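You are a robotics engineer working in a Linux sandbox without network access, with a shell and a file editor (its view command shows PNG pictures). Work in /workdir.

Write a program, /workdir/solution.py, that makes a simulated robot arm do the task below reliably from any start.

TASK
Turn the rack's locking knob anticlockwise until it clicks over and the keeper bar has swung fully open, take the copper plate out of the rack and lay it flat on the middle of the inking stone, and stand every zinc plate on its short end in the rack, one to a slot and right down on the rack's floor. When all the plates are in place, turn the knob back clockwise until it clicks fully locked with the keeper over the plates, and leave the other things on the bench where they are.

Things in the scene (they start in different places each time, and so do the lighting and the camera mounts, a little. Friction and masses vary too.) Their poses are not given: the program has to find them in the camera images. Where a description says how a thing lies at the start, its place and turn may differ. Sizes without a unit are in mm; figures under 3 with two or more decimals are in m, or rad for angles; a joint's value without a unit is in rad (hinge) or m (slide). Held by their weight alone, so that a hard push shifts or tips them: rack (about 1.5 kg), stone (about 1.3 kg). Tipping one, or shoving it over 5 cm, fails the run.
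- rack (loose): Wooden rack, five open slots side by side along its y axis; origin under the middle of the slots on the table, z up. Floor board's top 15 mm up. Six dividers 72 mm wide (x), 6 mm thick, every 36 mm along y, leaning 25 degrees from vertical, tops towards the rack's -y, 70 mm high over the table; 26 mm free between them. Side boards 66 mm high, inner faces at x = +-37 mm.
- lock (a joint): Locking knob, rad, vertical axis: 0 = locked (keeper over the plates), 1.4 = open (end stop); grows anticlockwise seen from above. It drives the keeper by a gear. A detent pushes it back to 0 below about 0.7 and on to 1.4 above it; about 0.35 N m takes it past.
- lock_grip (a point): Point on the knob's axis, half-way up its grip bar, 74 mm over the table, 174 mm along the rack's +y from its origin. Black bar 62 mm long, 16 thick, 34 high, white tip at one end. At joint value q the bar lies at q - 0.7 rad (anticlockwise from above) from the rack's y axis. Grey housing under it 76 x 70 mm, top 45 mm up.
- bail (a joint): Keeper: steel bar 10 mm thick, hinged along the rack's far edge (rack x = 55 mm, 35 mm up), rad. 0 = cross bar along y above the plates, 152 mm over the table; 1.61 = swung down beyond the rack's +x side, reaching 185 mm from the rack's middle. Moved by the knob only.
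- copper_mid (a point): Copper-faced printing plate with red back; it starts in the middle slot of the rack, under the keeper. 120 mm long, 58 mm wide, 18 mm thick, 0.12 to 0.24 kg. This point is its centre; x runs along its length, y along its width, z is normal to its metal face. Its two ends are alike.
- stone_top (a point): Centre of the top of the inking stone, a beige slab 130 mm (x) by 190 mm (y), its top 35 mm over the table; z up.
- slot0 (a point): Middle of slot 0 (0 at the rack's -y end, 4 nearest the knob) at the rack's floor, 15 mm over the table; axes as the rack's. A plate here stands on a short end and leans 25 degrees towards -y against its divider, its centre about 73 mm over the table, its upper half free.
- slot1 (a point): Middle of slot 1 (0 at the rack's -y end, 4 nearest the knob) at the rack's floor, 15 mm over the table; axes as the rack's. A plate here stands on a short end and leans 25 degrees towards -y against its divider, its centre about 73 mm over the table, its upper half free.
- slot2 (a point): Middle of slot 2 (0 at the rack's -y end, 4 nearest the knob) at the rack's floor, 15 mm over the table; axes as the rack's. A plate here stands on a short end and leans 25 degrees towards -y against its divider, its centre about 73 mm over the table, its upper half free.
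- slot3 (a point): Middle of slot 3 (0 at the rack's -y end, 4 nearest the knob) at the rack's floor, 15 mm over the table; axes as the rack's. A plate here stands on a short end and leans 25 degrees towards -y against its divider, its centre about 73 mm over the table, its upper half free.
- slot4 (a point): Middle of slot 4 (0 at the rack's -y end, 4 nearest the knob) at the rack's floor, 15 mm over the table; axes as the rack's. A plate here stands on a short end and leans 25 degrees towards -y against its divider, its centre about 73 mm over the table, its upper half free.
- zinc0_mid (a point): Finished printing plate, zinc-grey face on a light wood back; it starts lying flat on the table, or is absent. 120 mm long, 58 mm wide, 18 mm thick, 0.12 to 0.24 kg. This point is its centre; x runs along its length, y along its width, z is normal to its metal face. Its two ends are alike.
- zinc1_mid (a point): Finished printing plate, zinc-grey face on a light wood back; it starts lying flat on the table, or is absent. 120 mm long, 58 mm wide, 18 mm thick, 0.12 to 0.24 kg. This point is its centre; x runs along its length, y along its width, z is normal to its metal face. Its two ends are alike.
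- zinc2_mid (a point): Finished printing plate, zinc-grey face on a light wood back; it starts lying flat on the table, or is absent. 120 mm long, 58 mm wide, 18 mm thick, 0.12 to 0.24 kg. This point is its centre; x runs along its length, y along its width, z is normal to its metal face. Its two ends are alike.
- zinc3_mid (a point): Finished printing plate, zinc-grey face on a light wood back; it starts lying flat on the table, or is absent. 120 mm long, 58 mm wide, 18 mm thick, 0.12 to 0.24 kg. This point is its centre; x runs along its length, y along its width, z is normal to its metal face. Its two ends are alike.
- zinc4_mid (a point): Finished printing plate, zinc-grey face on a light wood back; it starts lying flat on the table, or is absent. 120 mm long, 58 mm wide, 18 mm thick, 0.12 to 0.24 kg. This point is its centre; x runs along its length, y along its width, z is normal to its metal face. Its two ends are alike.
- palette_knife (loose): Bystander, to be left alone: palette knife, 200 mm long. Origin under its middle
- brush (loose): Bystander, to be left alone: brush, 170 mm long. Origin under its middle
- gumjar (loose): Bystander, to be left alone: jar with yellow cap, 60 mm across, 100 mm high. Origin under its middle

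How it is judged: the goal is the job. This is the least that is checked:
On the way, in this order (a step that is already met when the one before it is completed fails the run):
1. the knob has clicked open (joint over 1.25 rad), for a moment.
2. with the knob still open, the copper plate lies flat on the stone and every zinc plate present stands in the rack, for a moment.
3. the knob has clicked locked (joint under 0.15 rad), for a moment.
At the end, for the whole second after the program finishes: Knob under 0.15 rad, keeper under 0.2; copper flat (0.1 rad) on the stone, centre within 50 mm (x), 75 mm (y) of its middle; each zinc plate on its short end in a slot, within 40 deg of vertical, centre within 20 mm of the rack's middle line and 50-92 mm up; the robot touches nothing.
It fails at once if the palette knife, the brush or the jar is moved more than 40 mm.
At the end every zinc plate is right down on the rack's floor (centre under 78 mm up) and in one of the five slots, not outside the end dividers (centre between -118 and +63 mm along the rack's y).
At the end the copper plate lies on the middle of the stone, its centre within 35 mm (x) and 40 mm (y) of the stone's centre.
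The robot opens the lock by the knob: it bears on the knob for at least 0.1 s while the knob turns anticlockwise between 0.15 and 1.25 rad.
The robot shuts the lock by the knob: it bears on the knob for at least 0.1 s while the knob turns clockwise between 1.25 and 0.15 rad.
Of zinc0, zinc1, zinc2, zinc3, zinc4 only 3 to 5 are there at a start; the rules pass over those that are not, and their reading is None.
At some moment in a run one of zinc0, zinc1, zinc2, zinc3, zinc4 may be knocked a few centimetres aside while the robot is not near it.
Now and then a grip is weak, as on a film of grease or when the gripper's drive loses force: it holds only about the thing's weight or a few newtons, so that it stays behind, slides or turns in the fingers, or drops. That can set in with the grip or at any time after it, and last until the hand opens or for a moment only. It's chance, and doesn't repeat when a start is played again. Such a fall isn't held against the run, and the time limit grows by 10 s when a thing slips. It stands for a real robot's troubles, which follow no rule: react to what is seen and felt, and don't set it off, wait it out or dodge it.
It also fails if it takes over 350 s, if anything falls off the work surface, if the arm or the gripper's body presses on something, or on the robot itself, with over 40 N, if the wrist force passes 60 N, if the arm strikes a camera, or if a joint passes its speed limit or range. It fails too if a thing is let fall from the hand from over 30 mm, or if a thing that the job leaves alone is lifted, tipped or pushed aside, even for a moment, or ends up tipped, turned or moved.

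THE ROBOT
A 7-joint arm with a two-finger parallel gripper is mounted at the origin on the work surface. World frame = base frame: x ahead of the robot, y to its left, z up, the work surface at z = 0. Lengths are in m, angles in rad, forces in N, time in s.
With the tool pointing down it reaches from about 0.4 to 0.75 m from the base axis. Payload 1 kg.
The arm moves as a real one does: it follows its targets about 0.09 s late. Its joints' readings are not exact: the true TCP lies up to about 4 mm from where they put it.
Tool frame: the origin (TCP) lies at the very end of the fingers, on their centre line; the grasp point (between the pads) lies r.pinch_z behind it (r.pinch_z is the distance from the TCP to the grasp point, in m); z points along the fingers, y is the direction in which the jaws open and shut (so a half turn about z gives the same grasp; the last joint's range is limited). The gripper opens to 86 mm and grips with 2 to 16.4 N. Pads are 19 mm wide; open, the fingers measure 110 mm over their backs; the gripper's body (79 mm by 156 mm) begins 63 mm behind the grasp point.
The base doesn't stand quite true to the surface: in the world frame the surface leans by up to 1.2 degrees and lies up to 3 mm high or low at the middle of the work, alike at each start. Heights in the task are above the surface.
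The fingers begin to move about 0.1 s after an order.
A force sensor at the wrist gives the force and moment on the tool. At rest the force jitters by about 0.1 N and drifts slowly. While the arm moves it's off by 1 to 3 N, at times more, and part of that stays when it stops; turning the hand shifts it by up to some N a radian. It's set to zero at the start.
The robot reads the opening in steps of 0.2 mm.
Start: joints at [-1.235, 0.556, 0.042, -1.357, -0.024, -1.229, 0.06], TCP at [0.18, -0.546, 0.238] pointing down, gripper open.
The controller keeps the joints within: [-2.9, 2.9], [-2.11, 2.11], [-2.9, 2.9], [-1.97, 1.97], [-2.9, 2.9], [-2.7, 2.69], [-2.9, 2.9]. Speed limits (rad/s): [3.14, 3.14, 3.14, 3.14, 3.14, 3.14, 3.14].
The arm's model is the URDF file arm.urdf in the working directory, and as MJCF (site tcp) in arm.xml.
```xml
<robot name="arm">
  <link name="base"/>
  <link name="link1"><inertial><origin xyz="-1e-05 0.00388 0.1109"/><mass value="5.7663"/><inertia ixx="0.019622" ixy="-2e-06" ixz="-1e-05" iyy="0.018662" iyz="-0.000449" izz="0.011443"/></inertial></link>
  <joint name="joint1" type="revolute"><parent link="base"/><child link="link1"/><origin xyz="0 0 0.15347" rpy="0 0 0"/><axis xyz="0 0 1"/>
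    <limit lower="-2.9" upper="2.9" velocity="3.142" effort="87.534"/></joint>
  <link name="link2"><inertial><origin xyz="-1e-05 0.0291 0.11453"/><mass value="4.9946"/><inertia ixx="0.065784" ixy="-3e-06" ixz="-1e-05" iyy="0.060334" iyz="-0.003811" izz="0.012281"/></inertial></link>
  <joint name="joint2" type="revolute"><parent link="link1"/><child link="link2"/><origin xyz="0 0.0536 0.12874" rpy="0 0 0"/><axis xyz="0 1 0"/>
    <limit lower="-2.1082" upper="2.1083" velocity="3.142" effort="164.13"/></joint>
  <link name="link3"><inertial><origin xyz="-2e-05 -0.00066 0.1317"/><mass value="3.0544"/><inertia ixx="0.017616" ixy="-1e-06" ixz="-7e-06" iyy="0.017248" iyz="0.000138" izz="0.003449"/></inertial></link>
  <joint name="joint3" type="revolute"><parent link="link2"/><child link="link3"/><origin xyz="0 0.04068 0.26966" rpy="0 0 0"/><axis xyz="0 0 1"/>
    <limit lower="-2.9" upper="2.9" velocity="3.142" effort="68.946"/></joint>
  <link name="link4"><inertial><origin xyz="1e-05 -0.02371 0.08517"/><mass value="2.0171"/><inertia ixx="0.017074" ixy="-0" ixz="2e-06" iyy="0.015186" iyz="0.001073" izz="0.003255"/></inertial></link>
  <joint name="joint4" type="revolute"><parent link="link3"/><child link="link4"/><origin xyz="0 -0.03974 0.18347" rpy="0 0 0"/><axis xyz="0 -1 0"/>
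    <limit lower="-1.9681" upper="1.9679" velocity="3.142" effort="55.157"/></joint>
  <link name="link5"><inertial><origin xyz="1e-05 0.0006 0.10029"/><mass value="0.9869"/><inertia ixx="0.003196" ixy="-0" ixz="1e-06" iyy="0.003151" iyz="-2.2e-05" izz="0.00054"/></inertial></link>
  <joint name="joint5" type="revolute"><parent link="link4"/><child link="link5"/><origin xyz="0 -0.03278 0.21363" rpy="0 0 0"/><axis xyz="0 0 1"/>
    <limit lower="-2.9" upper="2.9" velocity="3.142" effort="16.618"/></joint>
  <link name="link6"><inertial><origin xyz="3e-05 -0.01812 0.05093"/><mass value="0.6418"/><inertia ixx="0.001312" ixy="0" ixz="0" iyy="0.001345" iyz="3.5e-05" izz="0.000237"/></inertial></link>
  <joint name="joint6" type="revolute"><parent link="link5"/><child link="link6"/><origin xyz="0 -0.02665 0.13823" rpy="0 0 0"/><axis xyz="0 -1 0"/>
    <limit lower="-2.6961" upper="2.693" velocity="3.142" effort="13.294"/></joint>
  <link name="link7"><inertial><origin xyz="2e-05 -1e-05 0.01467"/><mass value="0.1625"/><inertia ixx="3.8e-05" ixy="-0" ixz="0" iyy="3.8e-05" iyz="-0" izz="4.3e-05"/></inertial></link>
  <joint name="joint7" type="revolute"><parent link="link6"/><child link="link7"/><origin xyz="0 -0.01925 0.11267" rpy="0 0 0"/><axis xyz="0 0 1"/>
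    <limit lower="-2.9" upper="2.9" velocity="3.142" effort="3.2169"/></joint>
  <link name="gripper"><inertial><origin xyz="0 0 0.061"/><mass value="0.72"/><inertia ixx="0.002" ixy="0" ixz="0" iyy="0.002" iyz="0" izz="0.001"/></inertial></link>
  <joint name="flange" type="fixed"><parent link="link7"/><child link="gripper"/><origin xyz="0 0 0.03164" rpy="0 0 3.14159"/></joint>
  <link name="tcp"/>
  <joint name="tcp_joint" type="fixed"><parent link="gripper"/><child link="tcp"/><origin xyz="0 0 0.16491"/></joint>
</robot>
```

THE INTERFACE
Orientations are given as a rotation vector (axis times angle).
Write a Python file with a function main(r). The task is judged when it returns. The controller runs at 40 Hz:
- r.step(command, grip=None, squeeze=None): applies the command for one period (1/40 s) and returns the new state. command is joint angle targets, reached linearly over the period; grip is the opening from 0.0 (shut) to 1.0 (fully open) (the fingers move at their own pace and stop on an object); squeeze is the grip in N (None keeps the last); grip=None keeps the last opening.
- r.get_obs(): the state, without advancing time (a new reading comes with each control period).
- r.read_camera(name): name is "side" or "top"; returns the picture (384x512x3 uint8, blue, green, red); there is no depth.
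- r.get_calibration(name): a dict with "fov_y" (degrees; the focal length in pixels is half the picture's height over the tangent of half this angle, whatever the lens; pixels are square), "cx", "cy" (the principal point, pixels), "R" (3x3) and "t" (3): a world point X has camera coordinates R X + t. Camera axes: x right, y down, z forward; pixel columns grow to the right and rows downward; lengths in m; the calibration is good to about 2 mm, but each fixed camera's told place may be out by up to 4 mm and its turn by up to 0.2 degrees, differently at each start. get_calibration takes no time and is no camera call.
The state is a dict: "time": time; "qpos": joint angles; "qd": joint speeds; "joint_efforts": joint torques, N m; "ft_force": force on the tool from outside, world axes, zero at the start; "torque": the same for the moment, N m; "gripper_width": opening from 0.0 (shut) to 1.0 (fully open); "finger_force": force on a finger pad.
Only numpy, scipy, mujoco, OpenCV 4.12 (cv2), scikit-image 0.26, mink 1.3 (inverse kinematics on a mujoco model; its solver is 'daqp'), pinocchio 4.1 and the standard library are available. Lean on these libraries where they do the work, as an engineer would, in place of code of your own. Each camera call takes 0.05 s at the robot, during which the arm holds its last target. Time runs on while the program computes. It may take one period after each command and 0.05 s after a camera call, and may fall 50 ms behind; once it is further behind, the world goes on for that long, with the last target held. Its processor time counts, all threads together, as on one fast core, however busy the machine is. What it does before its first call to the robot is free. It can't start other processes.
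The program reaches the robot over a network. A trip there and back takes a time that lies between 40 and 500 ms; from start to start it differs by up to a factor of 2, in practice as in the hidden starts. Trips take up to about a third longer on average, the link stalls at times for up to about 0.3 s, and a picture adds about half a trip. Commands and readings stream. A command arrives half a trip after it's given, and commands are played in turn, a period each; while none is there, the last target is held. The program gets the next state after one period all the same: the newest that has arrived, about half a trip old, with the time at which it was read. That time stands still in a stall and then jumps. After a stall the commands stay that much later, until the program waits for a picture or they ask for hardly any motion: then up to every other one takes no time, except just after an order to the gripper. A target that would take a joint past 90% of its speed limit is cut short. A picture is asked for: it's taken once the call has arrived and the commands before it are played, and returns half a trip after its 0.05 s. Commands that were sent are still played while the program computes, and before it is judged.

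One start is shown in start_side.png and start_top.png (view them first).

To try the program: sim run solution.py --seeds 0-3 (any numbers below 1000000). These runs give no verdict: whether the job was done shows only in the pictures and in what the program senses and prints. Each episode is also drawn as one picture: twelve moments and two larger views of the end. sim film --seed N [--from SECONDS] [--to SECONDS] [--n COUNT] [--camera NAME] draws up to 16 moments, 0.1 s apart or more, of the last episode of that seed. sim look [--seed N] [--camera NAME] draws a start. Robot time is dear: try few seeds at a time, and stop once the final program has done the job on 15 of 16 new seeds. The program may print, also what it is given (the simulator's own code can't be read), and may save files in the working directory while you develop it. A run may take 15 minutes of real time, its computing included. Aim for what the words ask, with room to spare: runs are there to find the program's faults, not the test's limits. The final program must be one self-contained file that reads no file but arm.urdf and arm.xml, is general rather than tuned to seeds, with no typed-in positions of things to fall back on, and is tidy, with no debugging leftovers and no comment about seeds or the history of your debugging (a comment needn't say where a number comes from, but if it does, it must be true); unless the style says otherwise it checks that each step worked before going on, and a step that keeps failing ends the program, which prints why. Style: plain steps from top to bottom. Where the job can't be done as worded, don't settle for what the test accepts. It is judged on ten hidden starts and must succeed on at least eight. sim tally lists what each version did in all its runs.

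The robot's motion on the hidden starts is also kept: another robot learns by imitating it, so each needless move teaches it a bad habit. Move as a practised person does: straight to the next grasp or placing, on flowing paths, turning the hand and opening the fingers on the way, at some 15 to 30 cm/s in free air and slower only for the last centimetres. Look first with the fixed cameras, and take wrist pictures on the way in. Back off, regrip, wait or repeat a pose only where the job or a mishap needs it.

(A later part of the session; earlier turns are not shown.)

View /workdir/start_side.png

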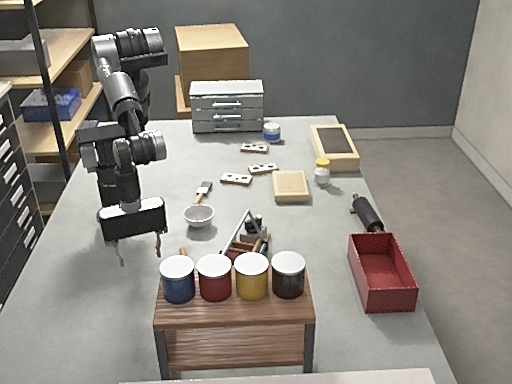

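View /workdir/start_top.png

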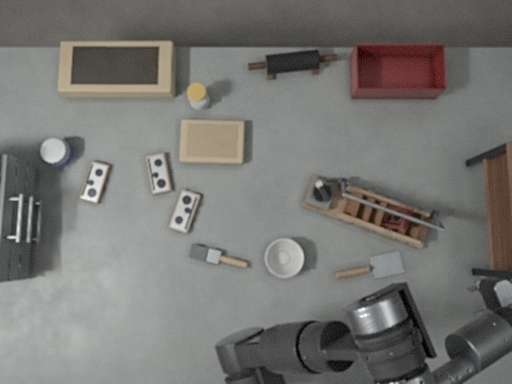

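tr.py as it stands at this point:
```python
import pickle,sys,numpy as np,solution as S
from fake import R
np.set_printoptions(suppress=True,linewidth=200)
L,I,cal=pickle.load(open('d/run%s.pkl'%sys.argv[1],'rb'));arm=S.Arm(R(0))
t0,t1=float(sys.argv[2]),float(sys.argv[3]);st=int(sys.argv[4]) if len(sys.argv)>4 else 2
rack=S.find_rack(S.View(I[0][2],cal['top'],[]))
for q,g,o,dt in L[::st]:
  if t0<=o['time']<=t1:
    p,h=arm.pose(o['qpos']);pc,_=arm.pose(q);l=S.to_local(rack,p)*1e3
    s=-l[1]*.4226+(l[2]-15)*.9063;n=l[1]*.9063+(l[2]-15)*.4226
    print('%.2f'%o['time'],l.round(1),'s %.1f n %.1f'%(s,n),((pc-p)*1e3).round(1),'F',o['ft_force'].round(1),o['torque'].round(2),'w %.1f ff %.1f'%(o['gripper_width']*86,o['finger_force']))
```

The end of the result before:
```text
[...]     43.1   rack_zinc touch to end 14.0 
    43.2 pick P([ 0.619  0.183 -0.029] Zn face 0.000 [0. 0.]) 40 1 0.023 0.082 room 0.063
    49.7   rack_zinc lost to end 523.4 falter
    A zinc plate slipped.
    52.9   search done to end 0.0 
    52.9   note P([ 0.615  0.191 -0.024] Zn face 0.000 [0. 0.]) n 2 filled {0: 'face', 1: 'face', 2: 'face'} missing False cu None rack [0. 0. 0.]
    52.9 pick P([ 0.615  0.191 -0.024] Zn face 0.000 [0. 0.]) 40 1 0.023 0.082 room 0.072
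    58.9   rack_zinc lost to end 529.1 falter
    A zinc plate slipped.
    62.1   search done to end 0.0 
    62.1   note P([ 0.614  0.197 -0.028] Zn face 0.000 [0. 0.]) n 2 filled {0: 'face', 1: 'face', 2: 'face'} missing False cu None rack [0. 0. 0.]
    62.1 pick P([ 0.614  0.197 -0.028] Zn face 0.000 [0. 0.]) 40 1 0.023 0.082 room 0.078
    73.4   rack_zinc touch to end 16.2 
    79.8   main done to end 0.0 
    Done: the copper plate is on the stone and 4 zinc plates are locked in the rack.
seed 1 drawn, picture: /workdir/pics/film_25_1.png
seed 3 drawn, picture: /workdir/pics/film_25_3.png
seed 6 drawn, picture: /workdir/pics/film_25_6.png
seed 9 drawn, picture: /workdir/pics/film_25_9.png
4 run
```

```bash
cd /workdir && grep -n "seed 1:" d/all.log; awk '/seed 1:/{c++} c>=2' d/all.log | sed 's/np.float64//g' | sed -n 1,60p; python tr.py 233629 95.8 98.4 2
```

```text
100:seed 1: stopped at 9.19 s: the arm or the gripper's body pressed on something with over 40 N (gripper body/arm wrist3 on bail_c1) (9.19 s, 0.16 s of it while the program computed)
174:seed 1: ran (154.0 s, 4.69 s of it while the program computed)
seed 1: ran (154.0 s, 4.69 s of it while the program computed)
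  peaks (forces smoothed over 0.04 s; joint_speed as a share of its limit): {'wrist_N': 33.54, 'joint_speed': 0.59}
  printed:
    key 233629
    0.0 start [ 0.4369 -0.3207  0.0103] [0.5863 0.1662 0.0873] 3
    6.1 opened [-1.7208  2.3642  0.    ]
    8.6   unrack_copper done to end 0.0 
    13.2   carry_to_stone touch to end 20.0 
    13.3 pick P([ 0.45   0.272 -1.841] Zn face 0.000 [0. 0.]) 40 1 0.023 0.082 room 0.019
    16.3   note P([0.585 0.17  1.666] Cu face 0.035 [-0. -0.]) n 4 filled {} missing False cu None rack [-0.0007 -0.0006 -0.0059]
    22.8   rack_zinc touch to end 12.4 
    22.9 pick P([ 0.288  0.364 -1.051] Zn face 0.000 [0. 0.]) 40 1 0.023 0.082 room 0.032
    34.9   rack_zinc touch to end 9.0 
    35.1 pick P([ 0.469  0.013 -0.191] Zn face 0.000 [0. 0.]) 32 1 0.023 0.082 room 0.011
    42.9   rack_zinc touch to end 63.1 
    A zinc plate caught on a divider.
    43.5   rack_zinc bump to end 61.6 
    A zinc plate would not go into its slot.
    44.2   rack_zinc done to end 0.0 
    49.0   lay_down touch to end 15.9 
    49.8   search bump to end 556.6 
    49.8   note n 1 filled {0: 'face', 1: 'face'} missing True cu None rack [0. 0. 0.]
    53.2   search done to end 0.0 
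    53.2   note P([ 0.689 -0.065 -1.566] Zn face 0.000 [0. 0.]) n 2 filled {0: 'face', 1: 'face'} missing False cu None rack [0. 0. 0.]
    53.2 pick P([ 0.689 -0.065 -1.566] Zn face 0.000 [0. 0.]) 40 1 0.023 0.082 room 0.011
    61.3   rack_zinc touch to end 63.4 
    A zinc plate caught on a divider.
    61.9   rack_zinc bump to end 63.7 
    A zinc plate would not go into its slot.
    62.6   rack_zinc done to end 0.0 
    67.4   lay_down touch to end 16.1 
    68.2   search bump to end 556.7 
    68.2   note n 1 filled {0: 'face', 1: 'face'} missing True cu None rack [0. 0. 0.]
    71.7   search done to end 0.0 
    71.7   note P([ 0.689 -0.067 -1.565] Zn face 0.000 [0. 0.]) n 2 filled {0: 'face', 1: 'face'} missing False cu None rack [0. 0. 0.]
    71.7 pick P([ 0.689 -0.067 -1.565] Zn face 0.000 [0. 0.]) 32 1 0.023 0.082 room 0.019
    79.8   rack_zinc touch to end 64.6 
    A zinc plate caught on a divider.
    80.3   rack_zinc bump to end 65.1 
    A zinc plate would not go into its slot.
    81.1   rack_zinc done to end 0.0 
    85.8   lay_down touch to end 15.4 
    88.8   search done to end 0.0 
    88.8   note P([ 0.689 -0.066 -1.564] Zn face 0.000 [0. 0.]) n 2 filled {0: 'face', 1: 'face'} missing False cu None rack [0. 0. 0.]
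    88.8 pick P([ 0.689 -0.066 -1.564] Zn face 0.000 [0. 0.]) 32 1 0.023 0.082 room 0.020
    96.9   rack_zinc touch to end 64.3 
    A zinc plate caught on a divider.
    97.5   rack_zinc bump to end 64.2 
    A zinc plate would not go into its slot.
    98.2   rack_zinc done to end 0.0 
    103.0   lay_down touch to end 15.4 
    103.8   search bump to end 557.4 
    103.8   note n 1 filled {0: 'face', 1: 'face'} missing True cu None rack [0. 0. 0.]
    107.3   search done to end 0.0 
    107.3   note P([ 0.689 -0.065 -1.565] Zn face 0.000 [0. 0.]) n 2 filled {0: 'face', 1: 'face'} missing False cu None rack [0. 0. 0.]
    107.3 pick P([ 0.689 -0.065 -1.565] Zn face 0.000 [0. 0.]) 32 1 0.023 0.082 room 0.020
    115.5   rack_zinc touch to end 64.4 
    A zinc plate caught on a divider.
    116.1   rack_zinc bump to end 64.6 
    A zinc plate would not go into its slot.
95.80 [ 17.9 -46.  223.6] s 208.5 n 46.4 [-16.4  -1.5 -46.7] F [-2.1  0.2  1.5] [ 0.4   0.1  -0.08] w 58.1 ff 16.4
95.86 [ 11.5 -47.6 218. ] s 204.1 n 42.6 [-10.3   0.4 -47. ] F [-1.4 -0.2  0.1] [ 0.44  0.08 -0.06] w 58.1 ff 16.4
95.90 [  8.3 -47.7 212.6] s 199.2 n 40.3 [ -7.3   0.5 -45.6] F [-1.2  0.5 -0.5] [ 0.5   0.08 -0.05] w 58.1 ff 16.4
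95.96 [  5.3 -47.1 205.9] s 192.9 n 38.0 [ -4.3  -0.3 -41.7] F [-1.3  2.  -0.7] [ 0.61  0.1  -0.07] w 58.1 ff 16.4
96.00 [  4.6 -47.4 202. ] s 189.5 n 36.1 [ -3.6  -0.5 -40.3] F [-1.5  1.4  1.1] [ 0.49  0.1  -0.06] w 58.1 ff 16.4
96.05 [  4.8 -47.5 195.5] s 183.6 n 33.2 [ -3.9  -1.  -36.2] F [-0.4  0.9  0.7] [0.47 0.01 0.01] w 58.1 ff 16.4
96.10 [  4.3 -46.7 187.6] s 176.2 n 30.6 [ -3.3  -2.4 -30.7] F [-1.3  1.5  0.2] [ 0.56  0.05 -0.03] w 58.1 ff 16.4
96.15 [  3.8 -45.9 180.4] s 169.3 n 28.3 [ -2.8  -3.9 -25.9] F [-1.3  1.7 -0.3] [ 0.6   0.07 -0.04] w 58.1 ff 16.4
96.20 [  3.9 -45.8 174.9] s 164.3 n 26.1 [ -3.   -4.6 -22.8] F [-1.   1.5 -0.6] [ 0.59  0.03 -0.02] w 58.1 ff 16.4
96.25 [  3.8 -46.3 170.8] s 160.8 n 23.8 [ -2.9  -4.7 -21.1] F [-0.6  1.6 -0.2] [ 0.56  0.02 -0.01] w 58.1 ff 16.4
96.30 [  3.2 -47.1 167.3] s 157.9 n 21.6 [ -2.4  -4.2 -20. ] F [-0.8  1.7  0.1] [ 0.54  0.03 -0.02] w 58.1 ff 16.4
96.35 [  2.6 -48.  164.1] s 155.4 n 19.5 [ -1.8  -3.4 -19.4] F [-1.6  1.5  0.1] [ 0.54  0.05 -0.03] w 58.1 ff 16.4
96.40 [  2.3 -48.7 161. ] s 152.9 n 17.5 [ -1.5  -2.  -19.4] F [-1.6  1.7  0.4] [ 0.52  0.05 -0.02] w 58.1 ff 16.4
96.45 [  2.1 -49.3 157.9] s 150.3 n 15.7 [ -1.3  -0.3 -19.8] F [-1.2  1.4  0.3] [ 0.53  0.04 -0.02] w 58.1 ff 16.4
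96.51 [  1.9 -49.9 154.3] s 147.4 n 13.7 [ -1.2   2.  -20. ] F [-1.1  1.1  0.2] [ 0.55  0.03 -0.02] w 58.1 ff 16.4
96.55 [  1.8 -50.4 152. ] s 145.4 n 12.2 [ -1.1   4.1 -21.3] F [-0.7  1.4  0.3] [ 0.54  0.03 -0.01] w 58.1 ff 16.4
96.60 [  1.5 -50.9 149.2] s 143.2 n 10.6 [ -0.9   6.4 -22.2] F [-1.1  1.2  0.1] [ 0.54  0.02 -0.01] w 58.1 ff 16.4
96.64 [  1.3 -51.2 146.9] s 141.2 n 9.4 [ -0.7   8.5 -23.5] F [-1.1  1.   0.7] [ 0.53  0.03 -0.03] w 58.1 ff 16.4
96.70 [  1.  -51.2 143.7] s 138.3 n 8.0 [ -0.5  10.2 -23.9] F [-1.   0.7  0.4] [ 0.51  0.04 -0.03] w 58.1 ff 16.4
96.76 [  1.5 -51.6 141.5] s 136.5 n 6.7 [ -1.   12.5 -25.3] F [-1.5 -0.6  5.2] [-0.13  0.18 -0.1 ] w 58.1 ff 16.4
96.81 [  1.7 -52.8 140.9] s 136.4 n 5.3 [ -0.9   9.7 -16.9] F [-0.8 -1.3 13. ] [-1.13  0.03  0.05] w 58.1 ff 16.4
96.84 [  1.8 -53.4 140.3] s 136.1 n 4.6 [-0.6  6.1 -7.9] F [-0.6 -2.2 16.3] [-1.52 -0.07 -0.03] w 58.1 ff 16.4
96.90 [  1.8 -54.3 139.2] s 135.5 n 3.3 [-0.4  2.7  2.3] F [-0.5 -4.4 21. ] [-2.41 -0.18 -0.01] w 58.1 ff 16.4
96.95 [  1.8 -54.8 137.9] s 134.6 n 2.3 [-0.4  3.2  4. ] F [-0.5 -6.1 24.1] [-3.05 -0.25  0.02] w 58.1 ff 16.4
97.01 [  1.8 -55.1 135.9] s 132.9 n 1.2 [-0.4  3.5  7.3] F [-0.2 -7.8 26.7] [-3.64 -0.3   0.07] w 58.1 ff 16.4
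97.05 [  1.8 -54.7 134.2] s 131.2 n 0.8 [-0.5  3.1 11.9] F [  0.7 -10.2  28.5] [-4.25 -0.55  0.16] w 58.1 ff 16.4
97.11 [  1.7 -54.  133.7] s 130.4 n 1.2 [-0.5  2.3 17.2] F [ 1.9 -8.3 22.8] [-3.51 -0.62  0.3 ] w 58.1 ff 16.4
97.16 [  1.5 -53.5 134.1] s 130.6 n 1.9 [-0.5  1.7 22.3] F [ 3.1 -5.9  8.1] [-1.55 -0.68  0.28] w 58.1 ff 16.4
97.20 [ -0.4 -52.1 135.1] s 130.9 n 3.5 [ 1.2  0.3 26.1] F [-0.6  0.1  1.1] [ 0.1  -0.08 -0.  ] w 58.1 ff 16.4
97.26 [ -2.1 -51.8 138.2] s 133.5 n 5.2 [ 2.8 -0.3 24.7] F [-3.5  0.8  0.8] [ 0.48  0.25 -0.16] w 58.1 ff 16.4
97.30 [  0.4 -51.6 139.8] s 134.9 n 5.9 [ 0.3 -1.  22.1] F [-0.2  0.2  0.3] [ 0.45 -0.1   0.06] w 58.1 ff 16.4
97.35 [  0.8 -49.9 140.6] s 134.9 n 7.9 [-0.1 -3.2 18.9] F [ 0.1  1.8 -0.5] [ 0.59 -0.05  0.03] w 58.1 ff 16.4
97.40 [ -0.8 -48.5 142.8] s 136.4 n 10.0 [ 1.5 -4.9 14.2] F [-1.   2.5 -1.6] [ 0.71  0.09 -0.05] w 58.1 ff 16.4
97.45 [ -1.4 -49.1 148.3] s 141.5 n 11.8 [ 1.2 -1.1 -0.8] F [-0.6  1.6 -1.4] [ 0.63  0.01 -0.01] w 58.1 ff 16.4
97.51 [ -1.7 -50.8 156.5] s 149.7 n 13.7 [  1.1   2.  -13.5] F [-1.2  1.9  0.8] [ 0.51  0.09 -0.06] w 58.1 ff 16.4
97.54 [ -1.  -51.8 160.4] s 153.7 n 14.5 [  0.4   2.7 -16.7] F [-1.6  1.6  2.4] [ 0.46  0.04 -0.04] w 58.1 ff 16.4
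97.60 [  0.8 -53.  163.4] s 156.9 n 14.7 [ -1.2   3.1 -17.8] F [-0.4  1.1  2.1] [ 0.43 -0.05  0.02] w 58.1 ff 16.4
97.66 [  0.3 -52.6 161.5] s 155.0 n 14.2 [ -0.5   1.5 -12.4] F [-0.9  1.2 -0.1] [ 0.56  0.05 -0.01] w 58.1 ff 16.4
97.71 [  0.6 -52.4 159.9] s 153.4 n 13.8 [-0.4 -0.4 -5.8] F [-3.6  2.1  0.9] [ 0.63  0.23 -0.16] w 58.1 ff 16.4
97.76 [  4.4 -53.5 156.8] s 151.1 n 11.4 [-3.9 -1.2  2.9] F [ 0.3 -1.   3.6] [ 0.17 -0.13  0.07] w 58.1 ff 16.4
97.80 [  4.7 -50.9 149.7] s 143.6 n 10.8 [-4.1 -5.5 15.7] F [ 0.7  0.1 -0.1] [ 0.45 -0.12  0.08] w 58.1 ff 16.4
97.85 [  1.9 -46.3 142.1] s 134.8 n 11.8 [ -1.1 -11.8  29.1] F [-1.3  4.  -4.4] [ 0.95  0.11 -0.06] w 58.1 ff 16.4
97.90 [  0.7 -46.8 142.4] s 135.2 n 11.4 [  0.2 -13.   34.6] F [-1.1  2.9 -2.6] [ 0.79  0.11 -0.05] w 58.1 ff 16.4
97.95 [  0.6 -50.3 146.1] s 140.1 n 9.9 [  0.3 -11.1  36.4] F [ 0.7 -0.3  1.3] [ 0.26 -0.09  0.05] w 58.1 ff 16.4
98.00 [ -2.4 -51.  147.6] s 141.7 n 9.8 [  3.2 -11.7  39.7] F [-0.5  1.9 -1.5] [ 0.66  0.02 -0.01] w 58.1 ff 16.4
98.06 [ -5.1 -53.1 152.8] s 147.4 n 10.1 [  5.8 -10.4  37.5] F [-2.1  1.8 -1.6] [ 0.68  0.14 -0.09] w 58.1 ff 16.4
98.11 [ -3.9 -56.5 160.3] s 155.5 n 10.2 [ 4.6 -7.6 31.6] F [ 0.   0.7 -0.1] [ 0.47  0.02 -0.03] w 58.1 ff 16.4
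98.16 [ -2.3 -58.6 167.1] s 162.6 n 11.2 [ 3.  -5.7 25.4] F [-0.3  0.9  0.5] [ 0.49 -0.02  0.01] w 58.1 ff 16.4
98.28 [ -2.2 -62.1 179.9] s 175.7 n 13.4 [ 3.  -2.5 12.6] F [-0.7  1.7  0. ] [ 0.55  0.02 -0.01] w 58.1 ff 16.4
98.33 [ -2.4 -64.2 185.9] s 182.0 n 14.1 [ 3.2 -0.5  7.3] F [-0.9  0.9  0.2] [ 0.49  0.05 -0.04] w 58.1 ff 16.4
98.38 [ -1.9 -65.1 189.2] s 185.4 n 14.6 [2.9 0.4 6. ] F [-0.8  1.3  1.2] [ 0.47  0.05 -0.03] w 58.1 ff 16.4
```

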